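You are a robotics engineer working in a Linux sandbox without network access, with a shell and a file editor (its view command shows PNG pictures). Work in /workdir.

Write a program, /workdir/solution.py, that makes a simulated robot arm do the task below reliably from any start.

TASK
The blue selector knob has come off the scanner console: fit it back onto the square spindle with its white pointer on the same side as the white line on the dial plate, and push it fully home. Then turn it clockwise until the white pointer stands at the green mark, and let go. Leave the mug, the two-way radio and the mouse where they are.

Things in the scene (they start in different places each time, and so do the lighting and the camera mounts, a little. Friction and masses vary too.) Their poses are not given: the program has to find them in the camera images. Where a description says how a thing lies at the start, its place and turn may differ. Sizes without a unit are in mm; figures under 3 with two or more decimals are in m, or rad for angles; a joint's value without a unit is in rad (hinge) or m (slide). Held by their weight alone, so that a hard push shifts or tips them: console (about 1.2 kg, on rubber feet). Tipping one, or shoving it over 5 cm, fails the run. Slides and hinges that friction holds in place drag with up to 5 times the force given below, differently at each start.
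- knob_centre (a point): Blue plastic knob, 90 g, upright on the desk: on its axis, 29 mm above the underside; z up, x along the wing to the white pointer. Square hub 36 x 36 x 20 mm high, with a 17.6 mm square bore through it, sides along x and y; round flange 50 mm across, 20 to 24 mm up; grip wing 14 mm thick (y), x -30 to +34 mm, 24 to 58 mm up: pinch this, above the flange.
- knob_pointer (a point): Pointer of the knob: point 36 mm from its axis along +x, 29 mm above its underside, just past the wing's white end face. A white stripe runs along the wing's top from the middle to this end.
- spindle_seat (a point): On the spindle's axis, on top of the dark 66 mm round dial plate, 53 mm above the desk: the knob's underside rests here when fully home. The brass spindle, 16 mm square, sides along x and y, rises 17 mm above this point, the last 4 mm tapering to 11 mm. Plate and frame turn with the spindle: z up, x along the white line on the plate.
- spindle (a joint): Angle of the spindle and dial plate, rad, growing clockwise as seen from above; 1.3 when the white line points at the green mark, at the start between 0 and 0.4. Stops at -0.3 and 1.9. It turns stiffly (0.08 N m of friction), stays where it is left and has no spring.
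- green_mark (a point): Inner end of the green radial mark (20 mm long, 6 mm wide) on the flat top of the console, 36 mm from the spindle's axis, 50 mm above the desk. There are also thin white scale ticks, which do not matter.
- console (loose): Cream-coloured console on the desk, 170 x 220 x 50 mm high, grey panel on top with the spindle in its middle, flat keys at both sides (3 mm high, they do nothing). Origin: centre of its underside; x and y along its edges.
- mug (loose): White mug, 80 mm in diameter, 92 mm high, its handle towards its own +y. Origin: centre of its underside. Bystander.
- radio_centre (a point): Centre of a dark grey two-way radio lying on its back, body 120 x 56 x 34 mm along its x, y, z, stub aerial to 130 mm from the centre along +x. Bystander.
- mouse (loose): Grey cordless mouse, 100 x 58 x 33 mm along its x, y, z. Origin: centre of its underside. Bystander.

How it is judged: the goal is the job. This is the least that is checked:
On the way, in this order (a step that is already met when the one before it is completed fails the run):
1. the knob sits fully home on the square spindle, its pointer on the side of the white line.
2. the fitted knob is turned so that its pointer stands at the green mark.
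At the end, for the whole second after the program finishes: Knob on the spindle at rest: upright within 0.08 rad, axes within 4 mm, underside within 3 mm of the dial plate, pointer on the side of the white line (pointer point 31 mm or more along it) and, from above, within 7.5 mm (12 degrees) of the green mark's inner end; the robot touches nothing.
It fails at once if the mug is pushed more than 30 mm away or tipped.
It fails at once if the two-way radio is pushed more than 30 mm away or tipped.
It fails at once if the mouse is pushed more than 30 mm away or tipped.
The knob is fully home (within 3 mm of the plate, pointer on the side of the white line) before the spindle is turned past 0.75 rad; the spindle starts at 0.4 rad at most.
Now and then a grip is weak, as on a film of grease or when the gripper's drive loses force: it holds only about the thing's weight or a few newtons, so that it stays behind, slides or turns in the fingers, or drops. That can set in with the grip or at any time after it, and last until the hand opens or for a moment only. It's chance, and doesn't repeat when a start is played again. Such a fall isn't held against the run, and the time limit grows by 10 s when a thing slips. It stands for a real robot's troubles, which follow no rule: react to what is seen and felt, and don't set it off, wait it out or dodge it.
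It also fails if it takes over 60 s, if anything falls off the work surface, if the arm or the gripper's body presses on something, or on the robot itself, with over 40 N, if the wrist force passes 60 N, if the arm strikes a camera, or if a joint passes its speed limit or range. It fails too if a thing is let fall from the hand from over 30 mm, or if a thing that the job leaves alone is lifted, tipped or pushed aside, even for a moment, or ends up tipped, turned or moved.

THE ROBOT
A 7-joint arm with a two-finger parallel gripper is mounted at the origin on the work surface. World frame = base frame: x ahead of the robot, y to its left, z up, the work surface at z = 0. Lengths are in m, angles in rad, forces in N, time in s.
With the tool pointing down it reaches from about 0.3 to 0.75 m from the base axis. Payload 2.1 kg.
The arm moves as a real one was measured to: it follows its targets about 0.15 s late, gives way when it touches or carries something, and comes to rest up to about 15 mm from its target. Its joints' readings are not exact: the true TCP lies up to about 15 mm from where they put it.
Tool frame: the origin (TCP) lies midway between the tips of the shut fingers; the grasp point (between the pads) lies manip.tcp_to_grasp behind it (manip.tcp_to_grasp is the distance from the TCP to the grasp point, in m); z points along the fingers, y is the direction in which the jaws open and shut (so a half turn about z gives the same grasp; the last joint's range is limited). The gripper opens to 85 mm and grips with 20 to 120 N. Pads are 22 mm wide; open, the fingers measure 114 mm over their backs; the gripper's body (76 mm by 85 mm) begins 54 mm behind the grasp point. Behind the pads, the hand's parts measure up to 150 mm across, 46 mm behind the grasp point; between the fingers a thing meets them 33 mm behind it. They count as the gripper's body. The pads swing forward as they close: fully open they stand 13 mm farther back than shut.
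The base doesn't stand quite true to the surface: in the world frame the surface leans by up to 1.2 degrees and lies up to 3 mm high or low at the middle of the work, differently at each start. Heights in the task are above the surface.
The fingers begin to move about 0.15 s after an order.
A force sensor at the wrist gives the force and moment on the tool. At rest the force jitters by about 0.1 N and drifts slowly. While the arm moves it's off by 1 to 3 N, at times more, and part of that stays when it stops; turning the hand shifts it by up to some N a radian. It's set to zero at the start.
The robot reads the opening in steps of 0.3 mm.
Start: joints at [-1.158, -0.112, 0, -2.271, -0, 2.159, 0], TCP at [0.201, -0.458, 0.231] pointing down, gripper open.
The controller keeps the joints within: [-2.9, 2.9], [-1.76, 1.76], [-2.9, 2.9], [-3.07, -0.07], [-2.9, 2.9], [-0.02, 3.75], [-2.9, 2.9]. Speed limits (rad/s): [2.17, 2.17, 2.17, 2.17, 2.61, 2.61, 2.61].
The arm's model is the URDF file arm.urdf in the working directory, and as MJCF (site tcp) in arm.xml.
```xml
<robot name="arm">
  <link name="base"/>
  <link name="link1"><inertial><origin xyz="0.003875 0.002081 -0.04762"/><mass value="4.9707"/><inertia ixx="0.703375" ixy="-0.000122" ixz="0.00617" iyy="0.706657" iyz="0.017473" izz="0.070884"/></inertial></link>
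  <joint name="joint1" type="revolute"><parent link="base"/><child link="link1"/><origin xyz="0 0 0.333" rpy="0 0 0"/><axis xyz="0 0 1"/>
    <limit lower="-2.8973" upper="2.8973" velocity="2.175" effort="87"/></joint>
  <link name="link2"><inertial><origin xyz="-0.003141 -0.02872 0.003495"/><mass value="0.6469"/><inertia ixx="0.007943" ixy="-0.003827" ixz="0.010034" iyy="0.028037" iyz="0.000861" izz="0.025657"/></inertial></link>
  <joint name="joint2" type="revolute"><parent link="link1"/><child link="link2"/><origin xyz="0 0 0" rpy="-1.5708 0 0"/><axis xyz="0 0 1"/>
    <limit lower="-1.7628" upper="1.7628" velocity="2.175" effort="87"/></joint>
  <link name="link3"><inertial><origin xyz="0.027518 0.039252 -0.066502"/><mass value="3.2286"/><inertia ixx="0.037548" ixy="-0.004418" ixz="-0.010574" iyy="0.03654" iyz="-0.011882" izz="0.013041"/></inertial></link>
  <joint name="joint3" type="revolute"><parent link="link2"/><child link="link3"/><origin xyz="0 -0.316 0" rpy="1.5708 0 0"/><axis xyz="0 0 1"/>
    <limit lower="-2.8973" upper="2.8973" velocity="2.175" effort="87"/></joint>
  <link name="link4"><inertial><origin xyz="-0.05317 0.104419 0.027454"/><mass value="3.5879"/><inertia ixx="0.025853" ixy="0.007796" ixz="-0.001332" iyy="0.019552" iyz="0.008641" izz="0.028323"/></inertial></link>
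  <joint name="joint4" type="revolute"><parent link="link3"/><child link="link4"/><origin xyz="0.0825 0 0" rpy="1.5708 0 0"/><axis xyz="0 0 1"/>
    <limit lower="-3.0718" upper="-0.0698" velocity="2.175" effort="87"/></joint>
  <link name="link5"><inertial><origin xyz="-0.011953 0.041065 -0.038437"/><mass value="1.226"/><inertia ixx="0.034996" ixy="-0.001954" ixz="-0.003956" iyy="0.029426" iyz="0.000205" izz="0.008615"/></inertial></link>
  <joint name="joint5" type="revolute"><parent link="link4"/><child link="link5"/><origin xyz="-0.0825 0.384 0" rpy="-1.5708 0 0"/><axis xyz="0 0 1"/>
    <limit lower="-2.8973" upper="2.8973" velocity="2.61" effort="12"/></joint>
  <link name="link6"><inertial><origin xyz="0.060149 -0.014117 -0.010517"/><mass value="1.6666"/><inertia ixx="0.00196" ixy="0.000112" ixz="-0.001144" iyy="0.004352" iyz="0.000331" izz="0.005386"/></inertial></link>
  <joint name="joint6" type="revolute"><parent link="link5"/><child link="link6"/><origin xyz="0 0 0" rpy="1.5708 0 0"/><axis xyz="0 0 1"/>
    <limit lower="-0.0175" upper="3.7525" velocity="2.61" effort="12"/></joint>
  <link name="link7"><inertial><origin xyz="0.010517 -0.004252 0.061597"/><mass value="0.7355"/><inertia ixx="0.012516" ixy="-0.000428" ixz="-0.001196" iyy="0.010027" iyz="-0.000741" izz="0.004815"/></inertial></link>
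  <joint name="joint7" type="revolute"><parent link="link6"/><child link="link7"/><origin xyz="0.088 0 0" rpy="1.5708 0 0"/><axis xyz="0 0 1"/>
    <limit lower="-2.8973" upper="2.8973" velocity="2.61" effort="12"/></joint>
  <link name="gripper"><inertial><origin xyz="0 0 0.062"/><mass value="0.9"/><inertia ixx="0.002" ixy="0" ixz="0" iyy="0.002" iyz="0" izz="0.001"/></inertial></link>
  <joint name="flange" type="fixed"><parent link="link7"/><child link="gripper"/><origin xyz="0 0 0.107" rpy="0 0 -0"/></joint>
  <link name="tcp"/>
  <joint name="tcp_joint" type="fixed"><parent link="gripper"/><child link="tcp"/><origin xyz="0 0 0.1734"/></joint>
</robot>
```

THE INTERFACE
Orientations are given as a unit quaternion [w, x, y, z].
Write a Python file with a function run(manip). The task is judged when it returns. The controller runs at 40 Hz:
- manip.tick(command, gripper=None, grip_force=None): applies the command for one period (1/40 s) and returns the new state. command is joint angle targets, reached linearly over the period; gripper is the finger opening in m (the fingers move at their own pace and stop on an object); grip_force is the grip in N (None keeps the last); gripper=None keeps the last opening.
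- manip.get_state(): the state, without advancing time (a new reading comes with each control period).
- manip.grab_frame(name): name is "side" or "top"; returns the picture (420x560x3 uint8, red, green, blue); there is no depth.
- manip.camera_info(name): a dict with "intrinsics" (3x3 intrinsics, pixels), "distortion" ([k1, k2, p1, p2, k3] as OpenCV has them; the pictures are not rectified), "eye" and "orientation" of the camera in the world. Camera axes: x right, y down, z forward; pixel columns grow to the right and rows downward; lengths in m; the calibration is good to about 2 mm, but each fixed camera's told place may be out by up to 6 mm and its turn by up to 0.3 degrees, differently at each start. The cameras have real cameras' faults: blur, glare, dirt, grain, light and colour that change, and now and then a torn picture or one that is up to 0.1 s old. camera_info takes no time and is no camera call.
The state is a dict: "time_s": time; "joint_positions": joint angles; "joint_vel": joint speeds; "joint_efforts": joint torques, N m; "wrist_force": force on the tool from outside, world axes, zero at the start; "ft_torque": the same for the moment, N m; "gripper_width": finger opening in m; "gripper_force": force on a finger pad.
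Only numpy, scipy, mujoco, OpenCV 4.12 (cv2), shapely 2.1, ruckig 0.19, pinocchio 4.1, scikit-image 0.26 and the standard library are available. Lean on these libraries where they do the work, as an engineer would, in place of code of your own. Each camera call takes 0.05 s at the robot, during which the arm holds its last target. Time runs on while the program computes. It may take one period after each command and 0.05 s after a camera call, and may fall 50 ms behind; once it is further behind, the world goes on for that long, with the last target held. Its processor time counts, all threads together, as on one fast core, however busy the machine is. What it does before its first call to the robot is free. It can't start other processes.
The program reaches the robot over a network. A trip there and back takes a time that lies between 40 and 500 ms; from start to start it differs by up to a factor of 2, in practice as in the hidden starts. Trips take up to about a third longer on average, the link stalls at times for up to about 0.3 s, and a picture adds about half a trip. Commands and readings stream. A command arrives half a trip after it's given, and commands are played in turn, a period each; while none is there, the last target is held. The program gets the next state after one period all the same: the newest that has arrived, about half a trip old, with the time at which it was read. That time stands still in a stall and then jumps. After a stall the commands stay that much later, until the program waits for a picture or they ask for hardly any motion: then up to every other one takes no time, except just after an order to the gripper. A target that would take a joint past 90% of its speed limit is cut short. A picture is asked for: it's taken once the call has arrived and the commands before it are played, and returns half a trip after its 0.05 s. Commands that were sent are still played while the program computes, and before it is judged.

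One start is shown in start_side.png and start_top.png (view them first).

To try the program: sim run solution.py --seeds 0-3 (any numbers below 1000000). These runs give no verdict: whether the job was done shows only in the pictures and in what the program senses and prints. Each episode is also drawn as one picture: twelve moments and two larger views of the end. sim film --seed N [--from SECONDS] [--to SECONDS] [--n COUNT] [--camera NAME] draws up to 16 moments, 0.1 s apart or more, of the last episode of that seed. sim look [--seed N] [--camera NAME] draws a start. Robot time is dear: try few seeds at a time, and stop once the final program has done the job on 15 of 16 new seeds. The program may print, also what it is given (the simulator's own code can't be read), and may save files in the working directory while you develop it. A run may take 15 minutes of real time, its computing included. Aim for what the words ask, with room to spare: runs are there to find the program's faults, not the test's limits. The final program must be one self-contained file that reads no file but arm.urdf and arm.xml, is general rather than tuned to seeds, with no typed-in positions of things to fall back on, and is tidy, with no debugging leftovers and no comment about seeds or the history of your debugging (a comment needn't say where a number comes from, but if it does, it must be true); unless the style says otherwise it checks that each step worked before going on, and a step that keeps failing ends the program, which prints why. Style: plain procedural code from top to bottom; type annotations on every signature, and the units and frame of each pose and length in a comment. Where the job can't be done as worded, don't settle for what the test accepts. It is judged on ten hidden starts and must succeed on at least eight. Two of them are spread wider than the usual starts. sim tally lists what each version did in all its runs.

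```bash
cd /workdir; ls -la; cat arm.xml; sim --help; nproc
```

View /workdir/start_side.png

View /workdir/start_top.png

```text
total 568
drwxr-xr-x  3 agent agent   4096 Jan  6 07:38 .
drwxr-xr-x 23 root  root    4096 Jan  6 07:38 ..
-rw-r--r--  1 agent agent   3563 Jan  1  1970 arm.urdf
-rw-r--r--  1 agent agent   2535 Jan  1  1970 arm.xml
drwxr-xr-x  2 agent agent   4096 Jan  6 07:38 pics
-rw-r--r--  1 agent agent 264328 Jan  1  1970 start_side.png
-rw-r--r--  1 agent agent 291313 Jan  1  1970 start_top.png
<mujoco model="arm">
  <compiler angle="radian" eulerseq="XYZ"/>
  <worldbody>
    <body name="link1" pos="0 0 0.333" euler="0 0 0">
      <joint name="joint1" axis="0 0 1" range="-2.8973 2.8973" armature="0.135"/>
      <inertial pos="0.003875 0.002081 -0.04762" mass="4.9707" fullinertia="0.703375 0.706657 0.070884 -0.000122 0.00617 0.017473"/>
      <body name="link2" pos="0 0 0" euler="-1.5708 0 0">
        <joint name="joint2" axis="0 0 1" range="-1.7628 1.7628" armature="0.271"/>
        <inertial pos="-0.003141 -0.02872 0.003495" mass="0.6469" fullinertia="0.007943 0.028037 0.025657 -0.003827 0.010034 0.000861"/>
        <body name="link3" pos="0 -0.316 0" euler="1.5708 0 0">
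          <joint name="joint3" axis="0 0 1" range="-2.8973 2.8973" armature="0.0984"/>
          <inertial pos="0.027518 0.039252 -0.066502" mass="3.2286" fullinertia="0.037548 0.03654 0.013041 -0.004418 -0.010574 -0.011882"/>
          <body name="link4" pos="0.0825 0 0" euler="1.5708 0 0">
            <joint name="joint4" axis="0 0 1" range="-3.0718 -0.0698" armature="0.0771"/>
            <inertial pos="-0.05317 0.104419 0.027454" mass="3.5879" fullinertia="0.025853 0.019552 0.028323 0.007796 -0.001332 0.008641"/>
            <body name="link5" pos="-0.0825 0.384 0" euler="-1.5708 0 0">
              <joint name="joint5" axis="0 0 1" range="-2.8973 2.8973" armature="0.0378"/>
              <inertial pos="-0.011953 0.041065 -0.038437" mass="1.226" fullinertia="0.034996 0.029426 0.008615 -0.001954 -0.003956 0.000205"/>
              <body name="link6" pos="0 0 0" euler="1.5708 0 0">
                <joint name="joint6" axis="0 0 1" range="-0.0175 3.7525" armature="0.0402"/>
                <inertial pos="0.060149 -0.014117 -0.010517" mass="1.6666" fullinertia="0.00196 0.004352 0.005386 0.000112 -0.001144 0.000331"/>
                <body name="link7" pos="0.088 0 0" euler="1.5708 0 0">
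                  <joint name="joint7" axis="0 0 1" range="-2.8973 2.8973" armature="0.0228"/>
                  <inertial pos="0.010517 -0.004252 0.061597" mass="0.7355" fullinertia="0.012516 0.010027 0.004815 -0.000428 -0.001196 -0.000741"/>
                  <body name="gripper" pos="0 0 0.107" euler="0 0 -0">
                    <inertial pos="0 0 0.062" mass="0.9" diaginertia="0.002 0.002 0.001"/>
                    <site name="tcp" pos="0 0 0.1734"/>
                  </body>
                </body>
              </body>
            </body>
          </body>
        </body>
      </body>
    </body>
  </worldbody>
</mujoco>usage: sim [-h] {run,look,film,tally} ...

positional arguments:
  {run,look,film,tally}

options:
  -h, --help            show this help message and exit
4
```

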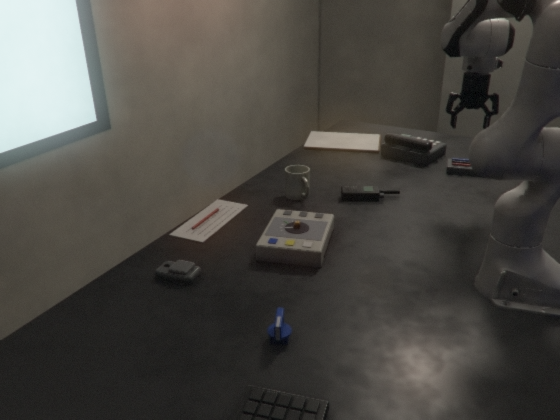

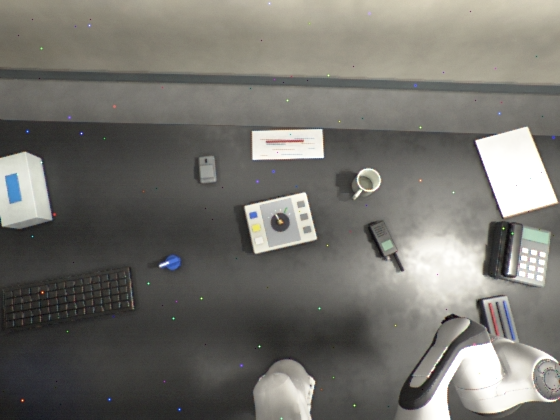

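```bash
cd /workdir; sim run --help; sim look --help; sim film --help; ls pics; mkdir -p dev data; cat > dev/cap.py <<'E'
import numpy as np, pickle, time, os
def run(manip):
    print([a for a in dir(manip) if not a.startswith('_')], manip.tcp_to_grasp)
    s=manip.get_state(); print(s)
    d={'info':{n:manip.camera_info(n) for n in('side','top')},'side':[],'top':[]}
    print(d['info'])
    for i in range(5):
        for n in('side','top'):
            d[n].append(manip.grab_frame(n)); print(n,manip.get_state()['time_s'],end='; ')
    k=len(os.listdir('data'))
    pickle.dump(d,open('data/cap_%d_%d.pkl'%(time.time(),os.getpid()),'wb'))
E
sim run dev/cap.py --seeds 0-3; ls data pics
```

```text
usage: sim run [-h] [--seeds SEEDS] [--film] program

positional arguments:
  program

options:
  -h, --help     show this help message and exit
  --seeds SEEDS
  --film
usage: sim look [-h] [--seed SEED] [--camera CAMERA]

options:
  -h, --help       show this help message and exit
  --seed SEED
  --camera CAMERA
usage: sim film [-h] [--seed SEED] [--from START] [--to STOP] [--n N]
                [--camera CAMERA]

options:
  -h, --help       show this help message and exit
  --seed SEED
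  --from START
  --to STOP
  --n N
  --camera CAMERA
seed 0: ran (2.79 s)
  peaks (forces smoothed over 0.04 s; joint_speed as a share of its limit): {'wrist_N': 0.07, 'joint_speed': 0.0}
  printed:
    ['IKError', 'camera_info', 'get_state', 'grab_frame', 'tcp_to_grasp', 'tick'] 0.0187
    {'time_s': 0.0, 'joint_positions': array([-1.15800651e+00, -1.08109376e-01,  1.22851559e-05, -2.27043308e+00,
           -2.02839397e-07,  2.15930445e+00,  1.20439331e-05]), 'joint_vel': array([-0.00301765, -0.00212649, -0.00229639, -0.00064283,  0.00135132,
            0.00487791,  0.00047058]), 'joint_efforts': array([ -0.12713904, -26.70478963,  -0.22427593,  22.91882419,
             0.58046715,   2.54839355,  -0.05276801]), 'wrist_force': array([0., 0., 0.]), 'ft_torque': array([-0.00235018, -0.00152018, -0.00353504]), 'gripper_force': 0.0, 'gripper_width': 0.085344}
    {'side': {'intrinsics': array([[528.03333333,   0.        , 295.25      ],
           [  0.        , 528.03333333, 222.68333333],
           [  0.        ,   0.        ,   1.        ]]), 'distortion': array([-0.0103,  0.    ,  0.    ,  0.    ,  0.    ]), 'eye': array([-0.01414752,  1.13916453,  0.68975481]), 'orientation': array([ 0.11534598, -0.19872559,  0.82794102, -0.51158294])}, 'top': {'intrinsics': array([[343.11375,   0.     , 284.51375],
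           [  0.     , 342.67625, 216.36875],
           [  0.     ,   0.     ,   1.     ]]), 'distortion': array([-0.04974,  0.06047,  0.00043,  0.00074, -0.02034]), 'eye': array([0.36940937, 0.00553478, 1.19402994]), 'orientation': array([ 0.0552463 , -0.70234375,  0.70798861, -0.04912459])}}
    side 0.1167; top 0.2583; side 0.4417; top 0.6; side 0.7417; top 0.8833; side 1.0333; top 1.1833; side 1.3167; top 1.4667; 
seed 1: ran (2.81 s)
  peaks (forces smoothed over 0.04 s; joint_speed as a share of its limit): {'wrist_N': 0.09, 'joint_speed': 0.0}
  printed:
    ['IKError', 'camera_info', 'get_state', 'grab_frame', 'tcp_to_grasp', 'tick'] 0.0187
    {'time_s': 0.0, 'joint_positions': array([-1.15799894e+00, -1.08110752e-01,  1.42927900e-06, -2.27044289e+00,
            2.11398897e-06,  2.15932127e+00, -3.37731808e-06]), 'joint_vel': array([-0.00274749,  0.00062018,  0.00279495,  0.00332394,  0.00174021,
            0.00233599,  0.00134058]), 'joint_efforts': array([  0.402784  , -26.80093628,   0.35653322,  22.8953705 ,
             0.59899016,   2.54377214,  -0.05468432]), 'wrist_force': array([0., 0., 0.]), 'ft_torque': array([ 0.00348841, -0.00798133,  0.00236136]), 'gripper_force': 0.0, 'gripper_width': 0.085344}
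    {'side': {'intrinsics': array([[528.03333333,   0.        , 295.25      ],
           [  0.        , 528.03333333, 222.68333333],
           [  0.        ,   0.        ,   1.        ]]), 'distortion': array([-0.0103,  0.    ,  0.    ,  0.    ,  0.    ]), 'eye': array([-0.00334325,  1.16186016,  0.69643475]), 'orientation': array([ 0.11637329, -0.18558983,  0.83167152, -0.51023148])}, 'top': {'intrinsics': array([[343.11375,   0.     , 284.51375],
           [  0.     , 342.67625, 216.36875],
           [  0.     ,   0.     ,   1.     ]]), 'distortion': array([-0.04974,  0.06047,  0.00043,  0.00074, -0.02034]), 'eye': array([0.37160189, 0.0307308 , 1.21517993]), 'orientation': array([ 0.04995116, -0.69821457,  0.71244434, -0.04923776])}}
    side 0.1167; top 0.275; side 0.4167; top 0.5667; side 0.7167; top 0.8667; side 1.0167; top 1.1667; side 1.3167; top 1.4667; 
seed 2: ran (2.78 s)
  peaks (forces smoothed over 0.04 s; joint_speed as a share of its limit): {'wrist_N': 0.06, 'joint_speed': 0.0}
  printed:
    ['IKError', 'camera_info', 'get_state', 'grab_frame', 'tcp_to_grasp', 'tick'] 0.0187
    {'time_s': 0.0, 'joint_positions': array([-1.15798834e+00, -1.08100722e-01,  6.39454541e-06, -2.27043380e+00,
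           -6.35639242e-06,  2.15933169e+00,  1.85835335e-06]), 'joint_vel': array([ 0.00186375,  0.00067323,  0.00236072, -0.00242307,  0.00134538,
            0.00096388,  0.00065371]), 'joint_efforts': array([ -0.25138015, -26.67864158,  -0.37619569,  22.92639956,
             0.58430518,   2.55176623,  -0.07092939]), 'wrist_force': array([0., 0., 0.]), 'ft_torque': array([ 0.00087855,  0.00458343, -0.00249631]), 'gripper_force': 0.0, 'gripper_width': 0.085344}
    {'side': {'intrinsics': array([[528.03333333,   0.        , 295.25      ],
           [  0.        , 528.03333333, 222.68333333],
           [  0.        ,   0.        ,   1.        ]]), 'distortion': array([-0.0103,  0.    ,  0.    ,  0.    ,  0.    ]), 'eye': array([-0.02105785,  1.15508363,  0.72383601]), 'orientation': array([ 0.12146299, -0.19453537,  0.83225069, -0.50473907])}, 'top': {'intrinsics': array([[343.11375,   0.     , 284.51375],
           [  0.     , 342.67625, 216.36875],
           [  0.     ,   0.     ,   1.     ]]), 'distortion': array([-0.04974,  0.06047,  0.00043,  0.00074, -0.02034]), 'eye': array([0.35863764, 0.02946394, 1.21679181]), 'orientation': array([-0.05073068,  0.71036963, -0.69948576,  0.05933854])}}
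    side 0.1167; top 0.2667; side 0.4083; top 0.5583; side 0.7; top 0.8583; side 1.0; top 1.15; side 1.3; top 1.45; 
seed 3: ran (3.08 s)
  peaks (forces smoothed over 0.04 s; joint_speed as a share of its limit): {'wrist_N': 0.05, 'joint_speed': 0.0}
  printed:
    ['IKError', 'camera_info', 'get_state', 'grab_frame', 'tcp_to_grasp', 'tick'] 0.0187
    {'time_s': 0.0, 'joint_positions': array([-1.15799579e+00, -1.08126930e-01, -1.34971954e-06, -2.27044038e+00,
            1.25055449e-05,  2.15931421e+00,  4.30276101e-06]), 'joint_vel': array([ 0.00043556,  0.00092417, -0.00011687, -0.00225455,  0.00012668,
           -0.00109702, -0.00019591]), 'joint_efforts': array([ -0.52711951, -27.01235294,  -0.68919779,  22.78071907,
             0.57518812,   2.5315436 ,  -0.04862917]), 'wrist_force': array([0., 0., 0.]), 'ft_torque': array([-0.00232169, -0.00322757, -0.00493552]), 'gripper_force': 0.0, 'gripper_width': 0.085344}
    {'side': {'intrinsics': array([[528.03333333,   0.        , 295.25      ],
           [  0.        , 528.03333333, 222.68333333],
           [  0.        ,   0.        ,   1.        ]]), 'distortion': array([-0.0103,  0.    ,  0.    ,  0.    ,  0.    ]), 'eye': array([-0.04816667,  1.16676178,  0.66803687]), 'orientation': array([ 0.12552879, -0.18663511,  0.82041878, -0.52566423])}, 'top': {'intrinsics': array([[343.11375,   0.     , 284.51375],
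           [  0.     , 342.67625, 216.36875],
           [  0.     ,   0.     ,   1.     ]]), 'distortion': array([-0.04974,  0.06047,  0.00043,  0.00074, -0.02034]), 'eye': array([0.35181449, 0.02255684, 1.2130776 ]), 'orientation': array([-0.05519283,  0.71321951, -0.69730525,  0.04513391])}}
    side 0.1333; top 0.3083; side 0.475; top 0.6667; side 0.8417; top 1.025; side 1.2; top 1.375; side 1.5583; top 1.7333; 
4 run
data:
cap_1799221165_930.pkl
cap_1799221165_932.pkl
cap_1799221165_933.pkl
cap_1799221165_935.pkl

pics:
```

```bash
cd /workdir; for s in 4 5 6 7 8 9 10 11; do sim look --seed $s; done; ls -la pics . ; cat > dev/v.py <<'E'
import pickle,glob,cv2,numpy as np
from scipy.spatial.transform import Rotation as R
rows=[]
for f in sorted(glob.glob('data/cap*')):
    d=pickle.load(open(f,'rb'))
    rows.append(np.hstack([np.median(d[n],0).astype(np.uint8) for n in('side','top')]))
cv2.imwrite('data/all.png',np.vstack(rows)[:,:,::-1])
E
python3 dev/v.py
```

View /workdir/data/all.png

```text
picture: /workdir/pics/look_1.png
picture: /workdir/pics/look_2.png
picture: /workdir/pics/look_3.png
picture: /workdir/pics/look_4.png
picture: /workdir/pics/look_5.png
picture: /workdir/pics/look_6.png
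picture: /workdir/pics/look_7.png
picture: /workdir/pics/look_8.png
.:
total 576
drwxr-xr-x  5 agent agent   4096 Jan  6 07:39 .
drwxr-xr-x 23 root  root    4096 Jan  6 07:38 ..
-rw-r--r--  1 agent agent   3563 Jan  1  1970 arm.urdf
-rw-r--r--  1 agent agent   2535 Jan  1  1970 arm.xml
drwxr-xr-x  2 agent agent   4096 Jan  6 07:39 data
drwxr-xr-x  2 agent agent   4096 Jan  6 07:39 dev
drwxr-xr-x  2 agent agent   4096 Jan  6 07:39 pics
-rw-r--r--  1 agent agent 264328 Jan  1  1970 start_side.png
-rw-r--r--  1 agent agent 291313 Jan  1  1970 start_top.png

pics:
total 2272
drwxr-xr-x 2 agent agent   4096 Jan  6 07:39 .
drwxr-xr-x 5 agent agent   4096 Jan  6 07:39 ..
-rw-r--r-- 1 agent agent 379838 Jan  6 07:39 look_1.png
-rw-r--r-- 1 agent agent 283672 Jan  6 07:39 look_2.png
-rw-r--r-- 1 agent agent 283895 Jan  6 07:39 look_3.png
-rw-r--r-- 1 agent agent 273354 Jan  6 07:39 look_4.png
-rw-r--r-- 1 agent agent 281643 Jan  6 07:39 look_5.png
-rw-r--r-- 1 agent agent 267888 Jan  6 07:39 look_6.png
-rw-r--r-- 1 agent agent 267932 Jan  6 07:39 look_7.png
-rw-r--r-- 1 agent agent 265309 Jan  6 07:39 look_8.png
```

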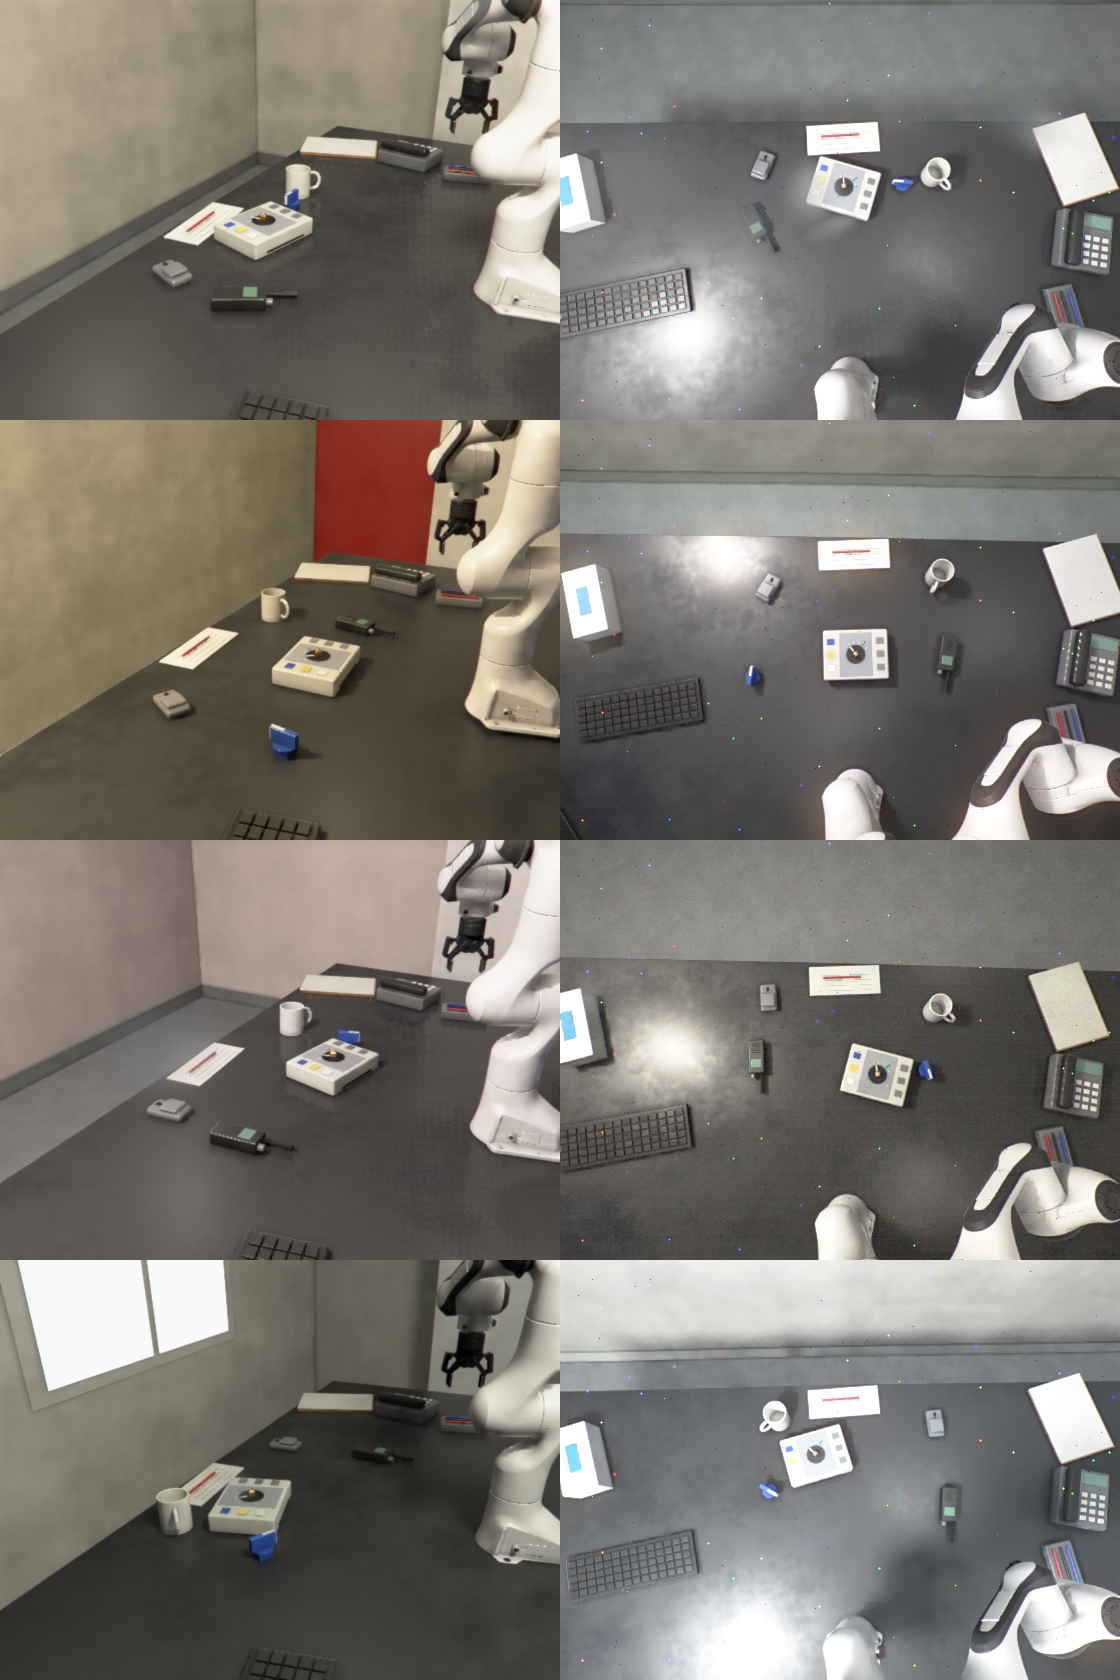

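```bash
cd /workdir; cat > dev/v.py <<'E'
import pickle,glob,cv2,numpy as np
rows=[]
P=[((263,218),(292,200),(283,186),(342,184)),((318,235),(284,322),(295,233),(193,255)),((332,214),(348,198),(317,234),(366,230)),((252,235),(263,285),(255,193),(209,230))]
def crop(im,c,r,s=400): return cv2.resize(im[c[1]-r:c[1]+r,c[0]-r:c[0]+r],(s,s),interpolation=cv2.INTER_CUBIC)
for f,p in zip(sorted(glob.glob('data/cap*')),P):
    d=pickle.load(open(f,'rb'))
    S,T=[np.mean(d[n],0).astype(np.uint8) for n in('side','top')]
    rows.append(np.hstack([crop(S,p[0],30),crop(S,p[1],25),crop(T,p[2],25),crop(T,p[3],18)]))
cv2.imwrite('data/all.png',np.vstack(rows)[:,:,::-1])
ims=[cv2.imread('pics/look_%d.png'%i) for i in range(1,9)];print([i.shape for i in ims])
cv2.imwrite('data/looks.png',np.vstack([np.hstack(ims[i:i+2]) for i in range(0,8,2)]))
E
python3 dev/v.py
```

View /workdir/data/all.png

View /workdir/data/looks.png

```text
[(420, 560, 3), (420, 560, 3), (420, 560, 3), (420, 560, 3), (420, 560, 3), (420, 560, 3), (420, 560, 3), (420, 560, 3)]
```

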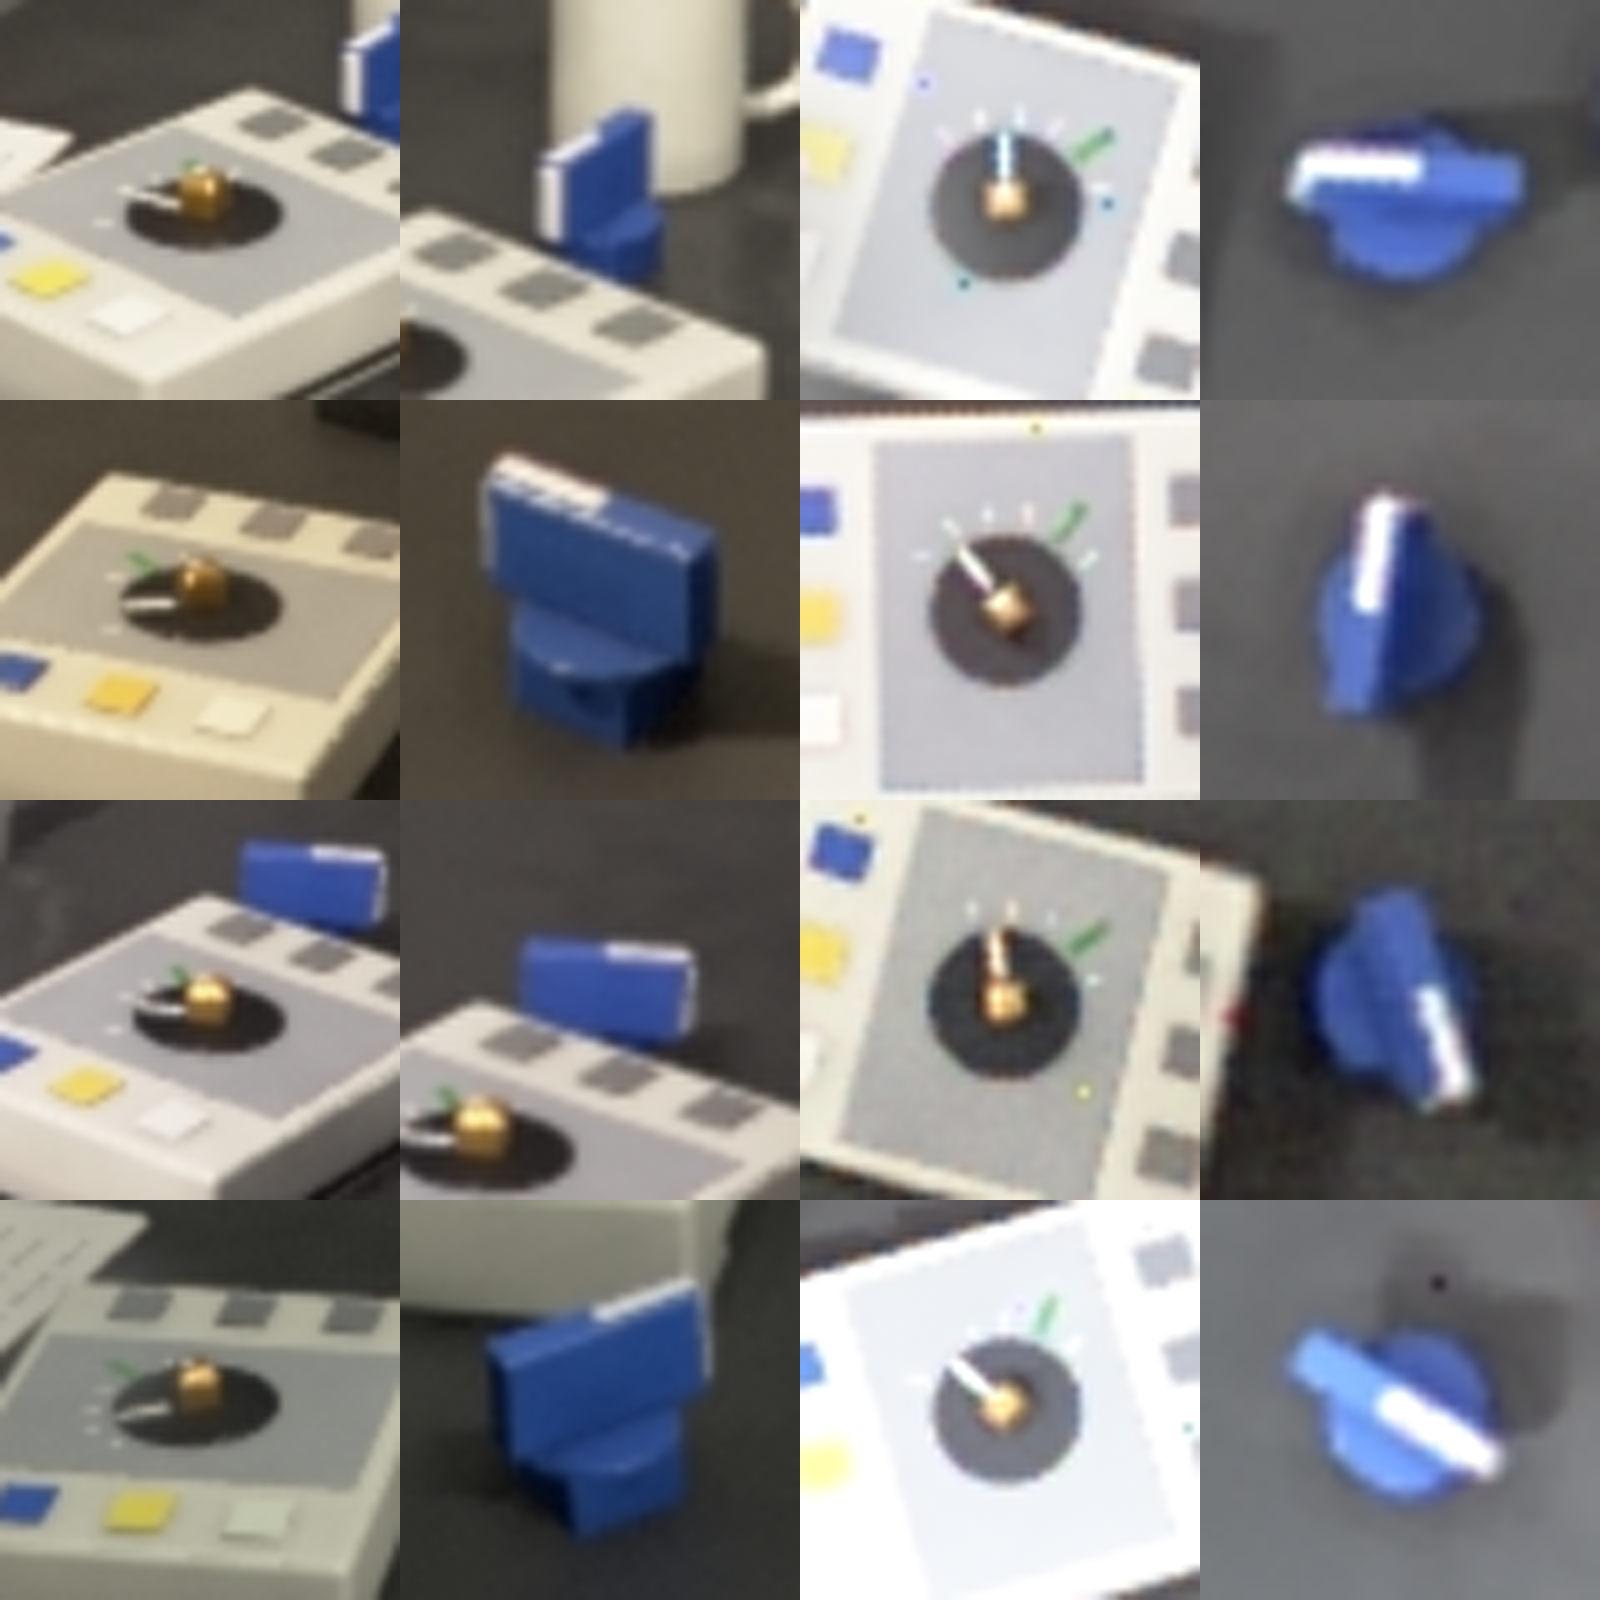

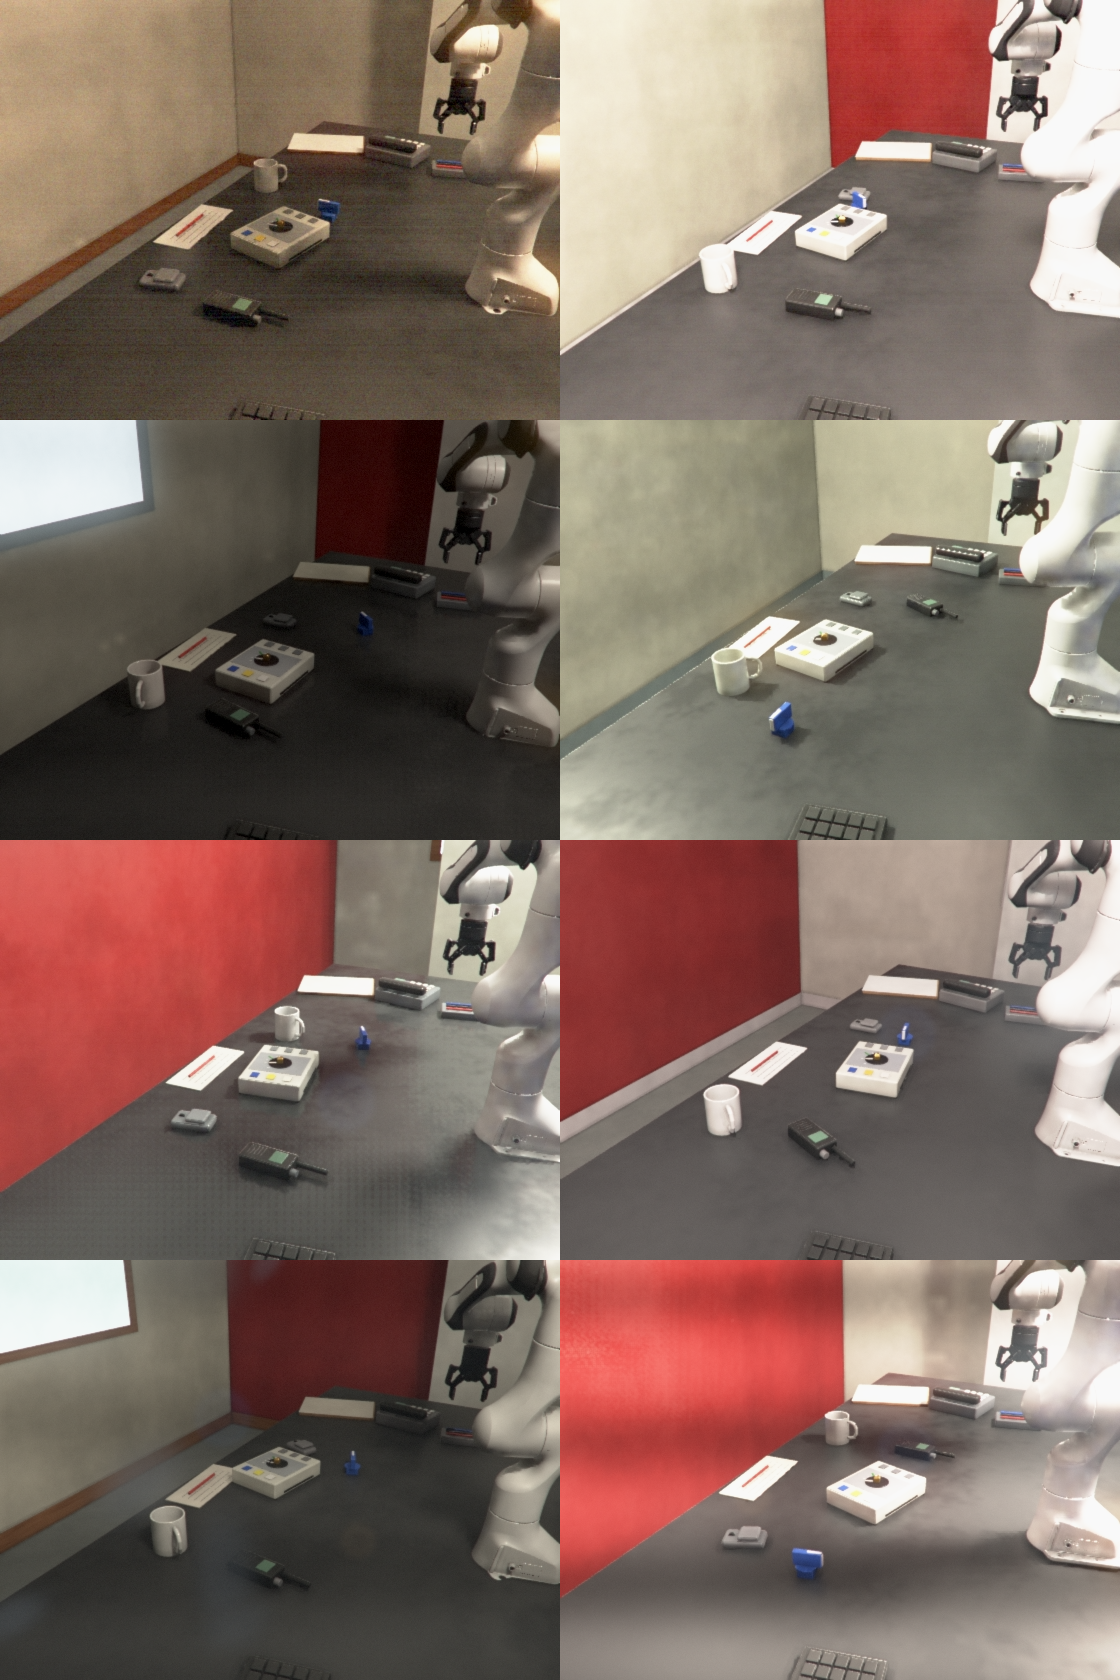

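```bash
cd /workdir; cat > dev/vis.py <<'E'
import numpy as np, cv2
from scipy.spatial.transform import Rotation
def camera(info):
    w,x,y,z=info['orientation']
    return dict(K=np.array(info['intrinsics'],float),dist=np.array(info['distortion'],float),eye=np.array(info['eye'],float),R=Rotation.from_quat([x,y,z,w]).as_matrix())
def project(cam,p):
    p=np.asarray(p,float); c=(p-cam['eye'])@cam['R']
    x=c[...,0]/c[...,2];y=c[...,1]/c[...,2];r=x*x+y*y
    k1,k2,p1,p2,k3=cam['dist'];g=1+r*(k1+r*(k2+r*k3));K=cam['K']
    return np.stack([K[0,0]*(x*g+2*p1*x*y+p2*(r+2*x*x))+K[0,2],K[1,1]*(y*g+p1*(r+2*y*y)+2*p2*x*y)+K[1,2]],-1)
def backproject(cam,uv,z):
    n=cv2.undistortPoints(np.array(uv,float).reshape(1,1,2),cam['K'],cam['dist']).ravel()
    d=cam['R']@np.append(n,1); return cam['eye']+d*(z-cam['eye'][2])/d[2]
def sample(cam,im,p):
    uv=project(cam,p).astype(np.float32)
    return cv2.remap(im,uv[...,0],uv[...,1],cv2.INTER_LINEAR)
def plan(cam,im,z,step=0.003):
    X,Y=np.meshgrid(np.arange(0.2,0.9,step),np.arange(-0.55,0.55,step),indexing='ij')
    P=np.stack([X,Y,np.full_like(X,z)],-1); return P,sample(cam,im,P)
def find_dial(cam,im):
    P,v=plan(cam,im,0.053); g=v.mean(2)
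    gs=cv2.GaussianBlur(g,(0,0),1.0)
    def ring(r,n): return np.array([np.roll(gs,(int(round(r/0.003*np.cos(a))),int(round(r/0.003*np.sin(a)))),(0,1)) for a in np.arange(n)*2*np.pi/n])
    s=np.sort(ring(0.044,16),0)[1]-np.sort(ring(0.023,16),0)[-4]
    s=cv2.GaussianBlur(s,(0,0),1.5)
    i=np.unravel_index(s.argmax(),s.shape); return P[i],s[i]
def blue(im): return im[...,2]-(im[...,0]+im[...,1])/2
def find_knob(cam,im,dial):
    P,v=plan(cam,im,0.035); b=v[...,2]-v[...,:2].max(2)-np.abs(v[...,0]-v[...,1])*0
    s=cv2.GaussianBlur(b,(0,0),5)-cv2.GaussianBlur(b,(0,0),15)
    s[np.linalg.norm(P[...,:2]-dial[:2],axis=-1)<0.11]=0
    i=np.unravel_index(s.argmax(),s.shape); p=P[i]
    a=np.arange(36)*np.pi/18; r=np.linspace(0.008,0.03,6)
    Q=np.stack([p[0]+np.outer(np.cos(a),r),p[1]+np.outer(np.sin(a),r),np.full((36,6),0.058)],-1)
    return p,a[sample(cam,im,Q)[...,0].mean(1).argmax()],s[i]
def polar(cam,im,c,r0,r1):
    a=np.arange(360)*np.pi/180; r=np.linspace(r0,r1,8)
    Q=np.stack([c[0]+np.outer(np.cos(a),r),c[1]+np.outer(np.sin(a),r),np.full((360,8),c[2])],-1)
    return a,sample(cam,im,Q).mean(1)
if __name__=='__main__':
    import pickle,glob
    for f in sorted(glob.glob('data/cap*')):
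        d=pickle.load(open(f,'rb')); cam=camera(d['info']['top']); im=np.median(d['top'],0).astype(np.float32)
        p,s=find_dial(cam,im); a,v=polar(cam,im,p,0.015,0.03); a,g=polar(cam,im,p,0.038,0.054)
        print(p,s,a[v.mean(1).argmax()],a[(g[:,1]-(g[:,0]+g[:,2])/2).argmax()],find_knob(cam,im,p))
E
python3 dev/vis.py
cat > dev/kin.py <<'E'
import numpy as np, mujoco
from scipy.spatial.transform import Rotation
M=mujoco.MjModel.from_xml_path('arm.xml');D=mujoco.MjData(M)
def fk(q):
    D.qpos[:]=q;mujoco.mj_kinematics(M,D);return D.site_xpos[0].copy(),D.site_xmat[0].reshape(3,3).copy()
def jac(q):
    fk(q);mujoco.mj_comPos(M,D);J=np.zeros((6,7));mujoco.mj_jacSite(M,D,J[:3],J[3:],0);return J
def down(y): return np.array([[np.cos(y),np.sin(y),0],[np.sin(y),-np.cos(y),0],[0,0,-1.]])
def ik(p,R,q,q3=0):
    q=q.copy()
    for i in range(50):
        a,B=fk(q);e=np.r_[p-a,Rotation.from_matrix(R@B.T).as_rotvec(),q3-q[2]]
        if np.abs(e).max()<1e-6:break
        J=np.vstack([jac(q),np.eye(7)[2]]);d=np.linalg.solve(J.T@J+1e-6*np.eye(7),J.T@e);q+=d*min(1,0.3/np.abs(d).max())
    return q
if __name__=='__main__':
    np.set_printoptions(precision=3,suppress=True)
    q0=np.array([-1.158, -0.112, 0, -2.271, -0, 2.159, 0]);print(fk(q0))
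    for r in (0.35,0.45,0.55,0.7):
        for q3 in (0,0.3,0.6,0.9,1.2): print(r,q3,ik(np.array([r,0,0.04]),down(0),np.array([0,0.3,0,-2.3,0,2.5,0]),q3))
E
python3 dev/kin.py
```

```text
[0.644 0.017 0.053] 71.60628 0.08726646259971647 5.323254218582705 (array([ 0.653, -0.19 ,  0.035]), np.float64(1.2217304763960306), np.float32(46.212444))
[0.458 0.002 0.053] 78.89548 0.6806784082777885 5.7246799465414 (array([0.371, 0.359, 0.035]), np.float64(6.1086523819801535), np.float32(35.35548))
[ 0.482 -0.097  0.053] 79.8153 0.22689280275926285 5.427973973702365 (array([ 0.506, -0.262,  0.035]), np.float64(3.6651914291880923), np.float32(44.182907))
[0.617 0.128 0.053] 83.19462 0.8552113334772214 5.916666164260777 (array([0.494, 0.299, 0.035]), np.float64(4.363323129985824), np.float32(34.831314))
(array([ 0.201, -0.458,  0.231]), array([[ 0.401, -0.916,  0.   ],
       [-0.916, -0.401,  0.   ],
       [-0.   , -0.   , -1.   ]]))
0.35 0 [-0.    -0.083  0.    -2.884 -0.     2.801  0.   ]
0.35 0.3 [-0.28  -0.087  0.3   -2.884  0.076  2.8   -0.053]
0.35 0.6 [-0.557 -0.098  0.6   -2.882  0.165  2.796 -0.114]
0.35 0.9 [-0.826 -0.124  0.9   -2.877  0.283  2.787 -0.197]
0.35 1.2 [-1.08  -0.184  1.2   -2.865  0.475  2.758 -0.33 ]
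0.45 0 [-0.     0.141  0.    -2.568 -0.     2.709  0.   ]
0.45 0.3 [-0.316  0.148  0.3   -2.567 -0.103  2.706  0.074]
0.45 0.6 [-0.636  0.174  0.6   -2.563 -0.229  2.697  0.164]
0.45 0.9 [-0.964  0.241  0.9   -2.552 -0.422  2.667  0.302]
0.45 1.2 [-1.302  0.466  1.2   -2.512 -0.815  2.528  0.573]
0.55 0 [-0.     0.354 -0.    -2.223 -0.     2.577  0.   ]
0.55 0.3 [-0.31   0.372  0.3   -2.22  -0.199  2.567  0.138]
0.55 0.6 [-0.617  0.433  0.6   -2.207 -0.425  2.529  0.293]
0.55 0.9 [-0.912  0.574  0.9   -2.18  -0.71   2.43   0.479]
0.55 1.2 [-1.163  0.884  1.2   -2.138 -1.081  2.186  0.683]
0.7 0 [ 0.     0.723  0.    -1.578 -0.     2.302  0.   ]
0.7 0.3 [-0.249  0.75   0.3   -1.572 -0.269  2.281  0.152]
0.7 0.6 [-0.482  0.835  0.6   -1.554 -0.551  2.215  0.301]
0.7 0.9 [-0.683  0.99   0.9   -1.527 -0.854  2.089  0.439]
0.7 1.2 [-0.826  1.225  1.2   -1.499 -1.179  1.892  0.544]
```

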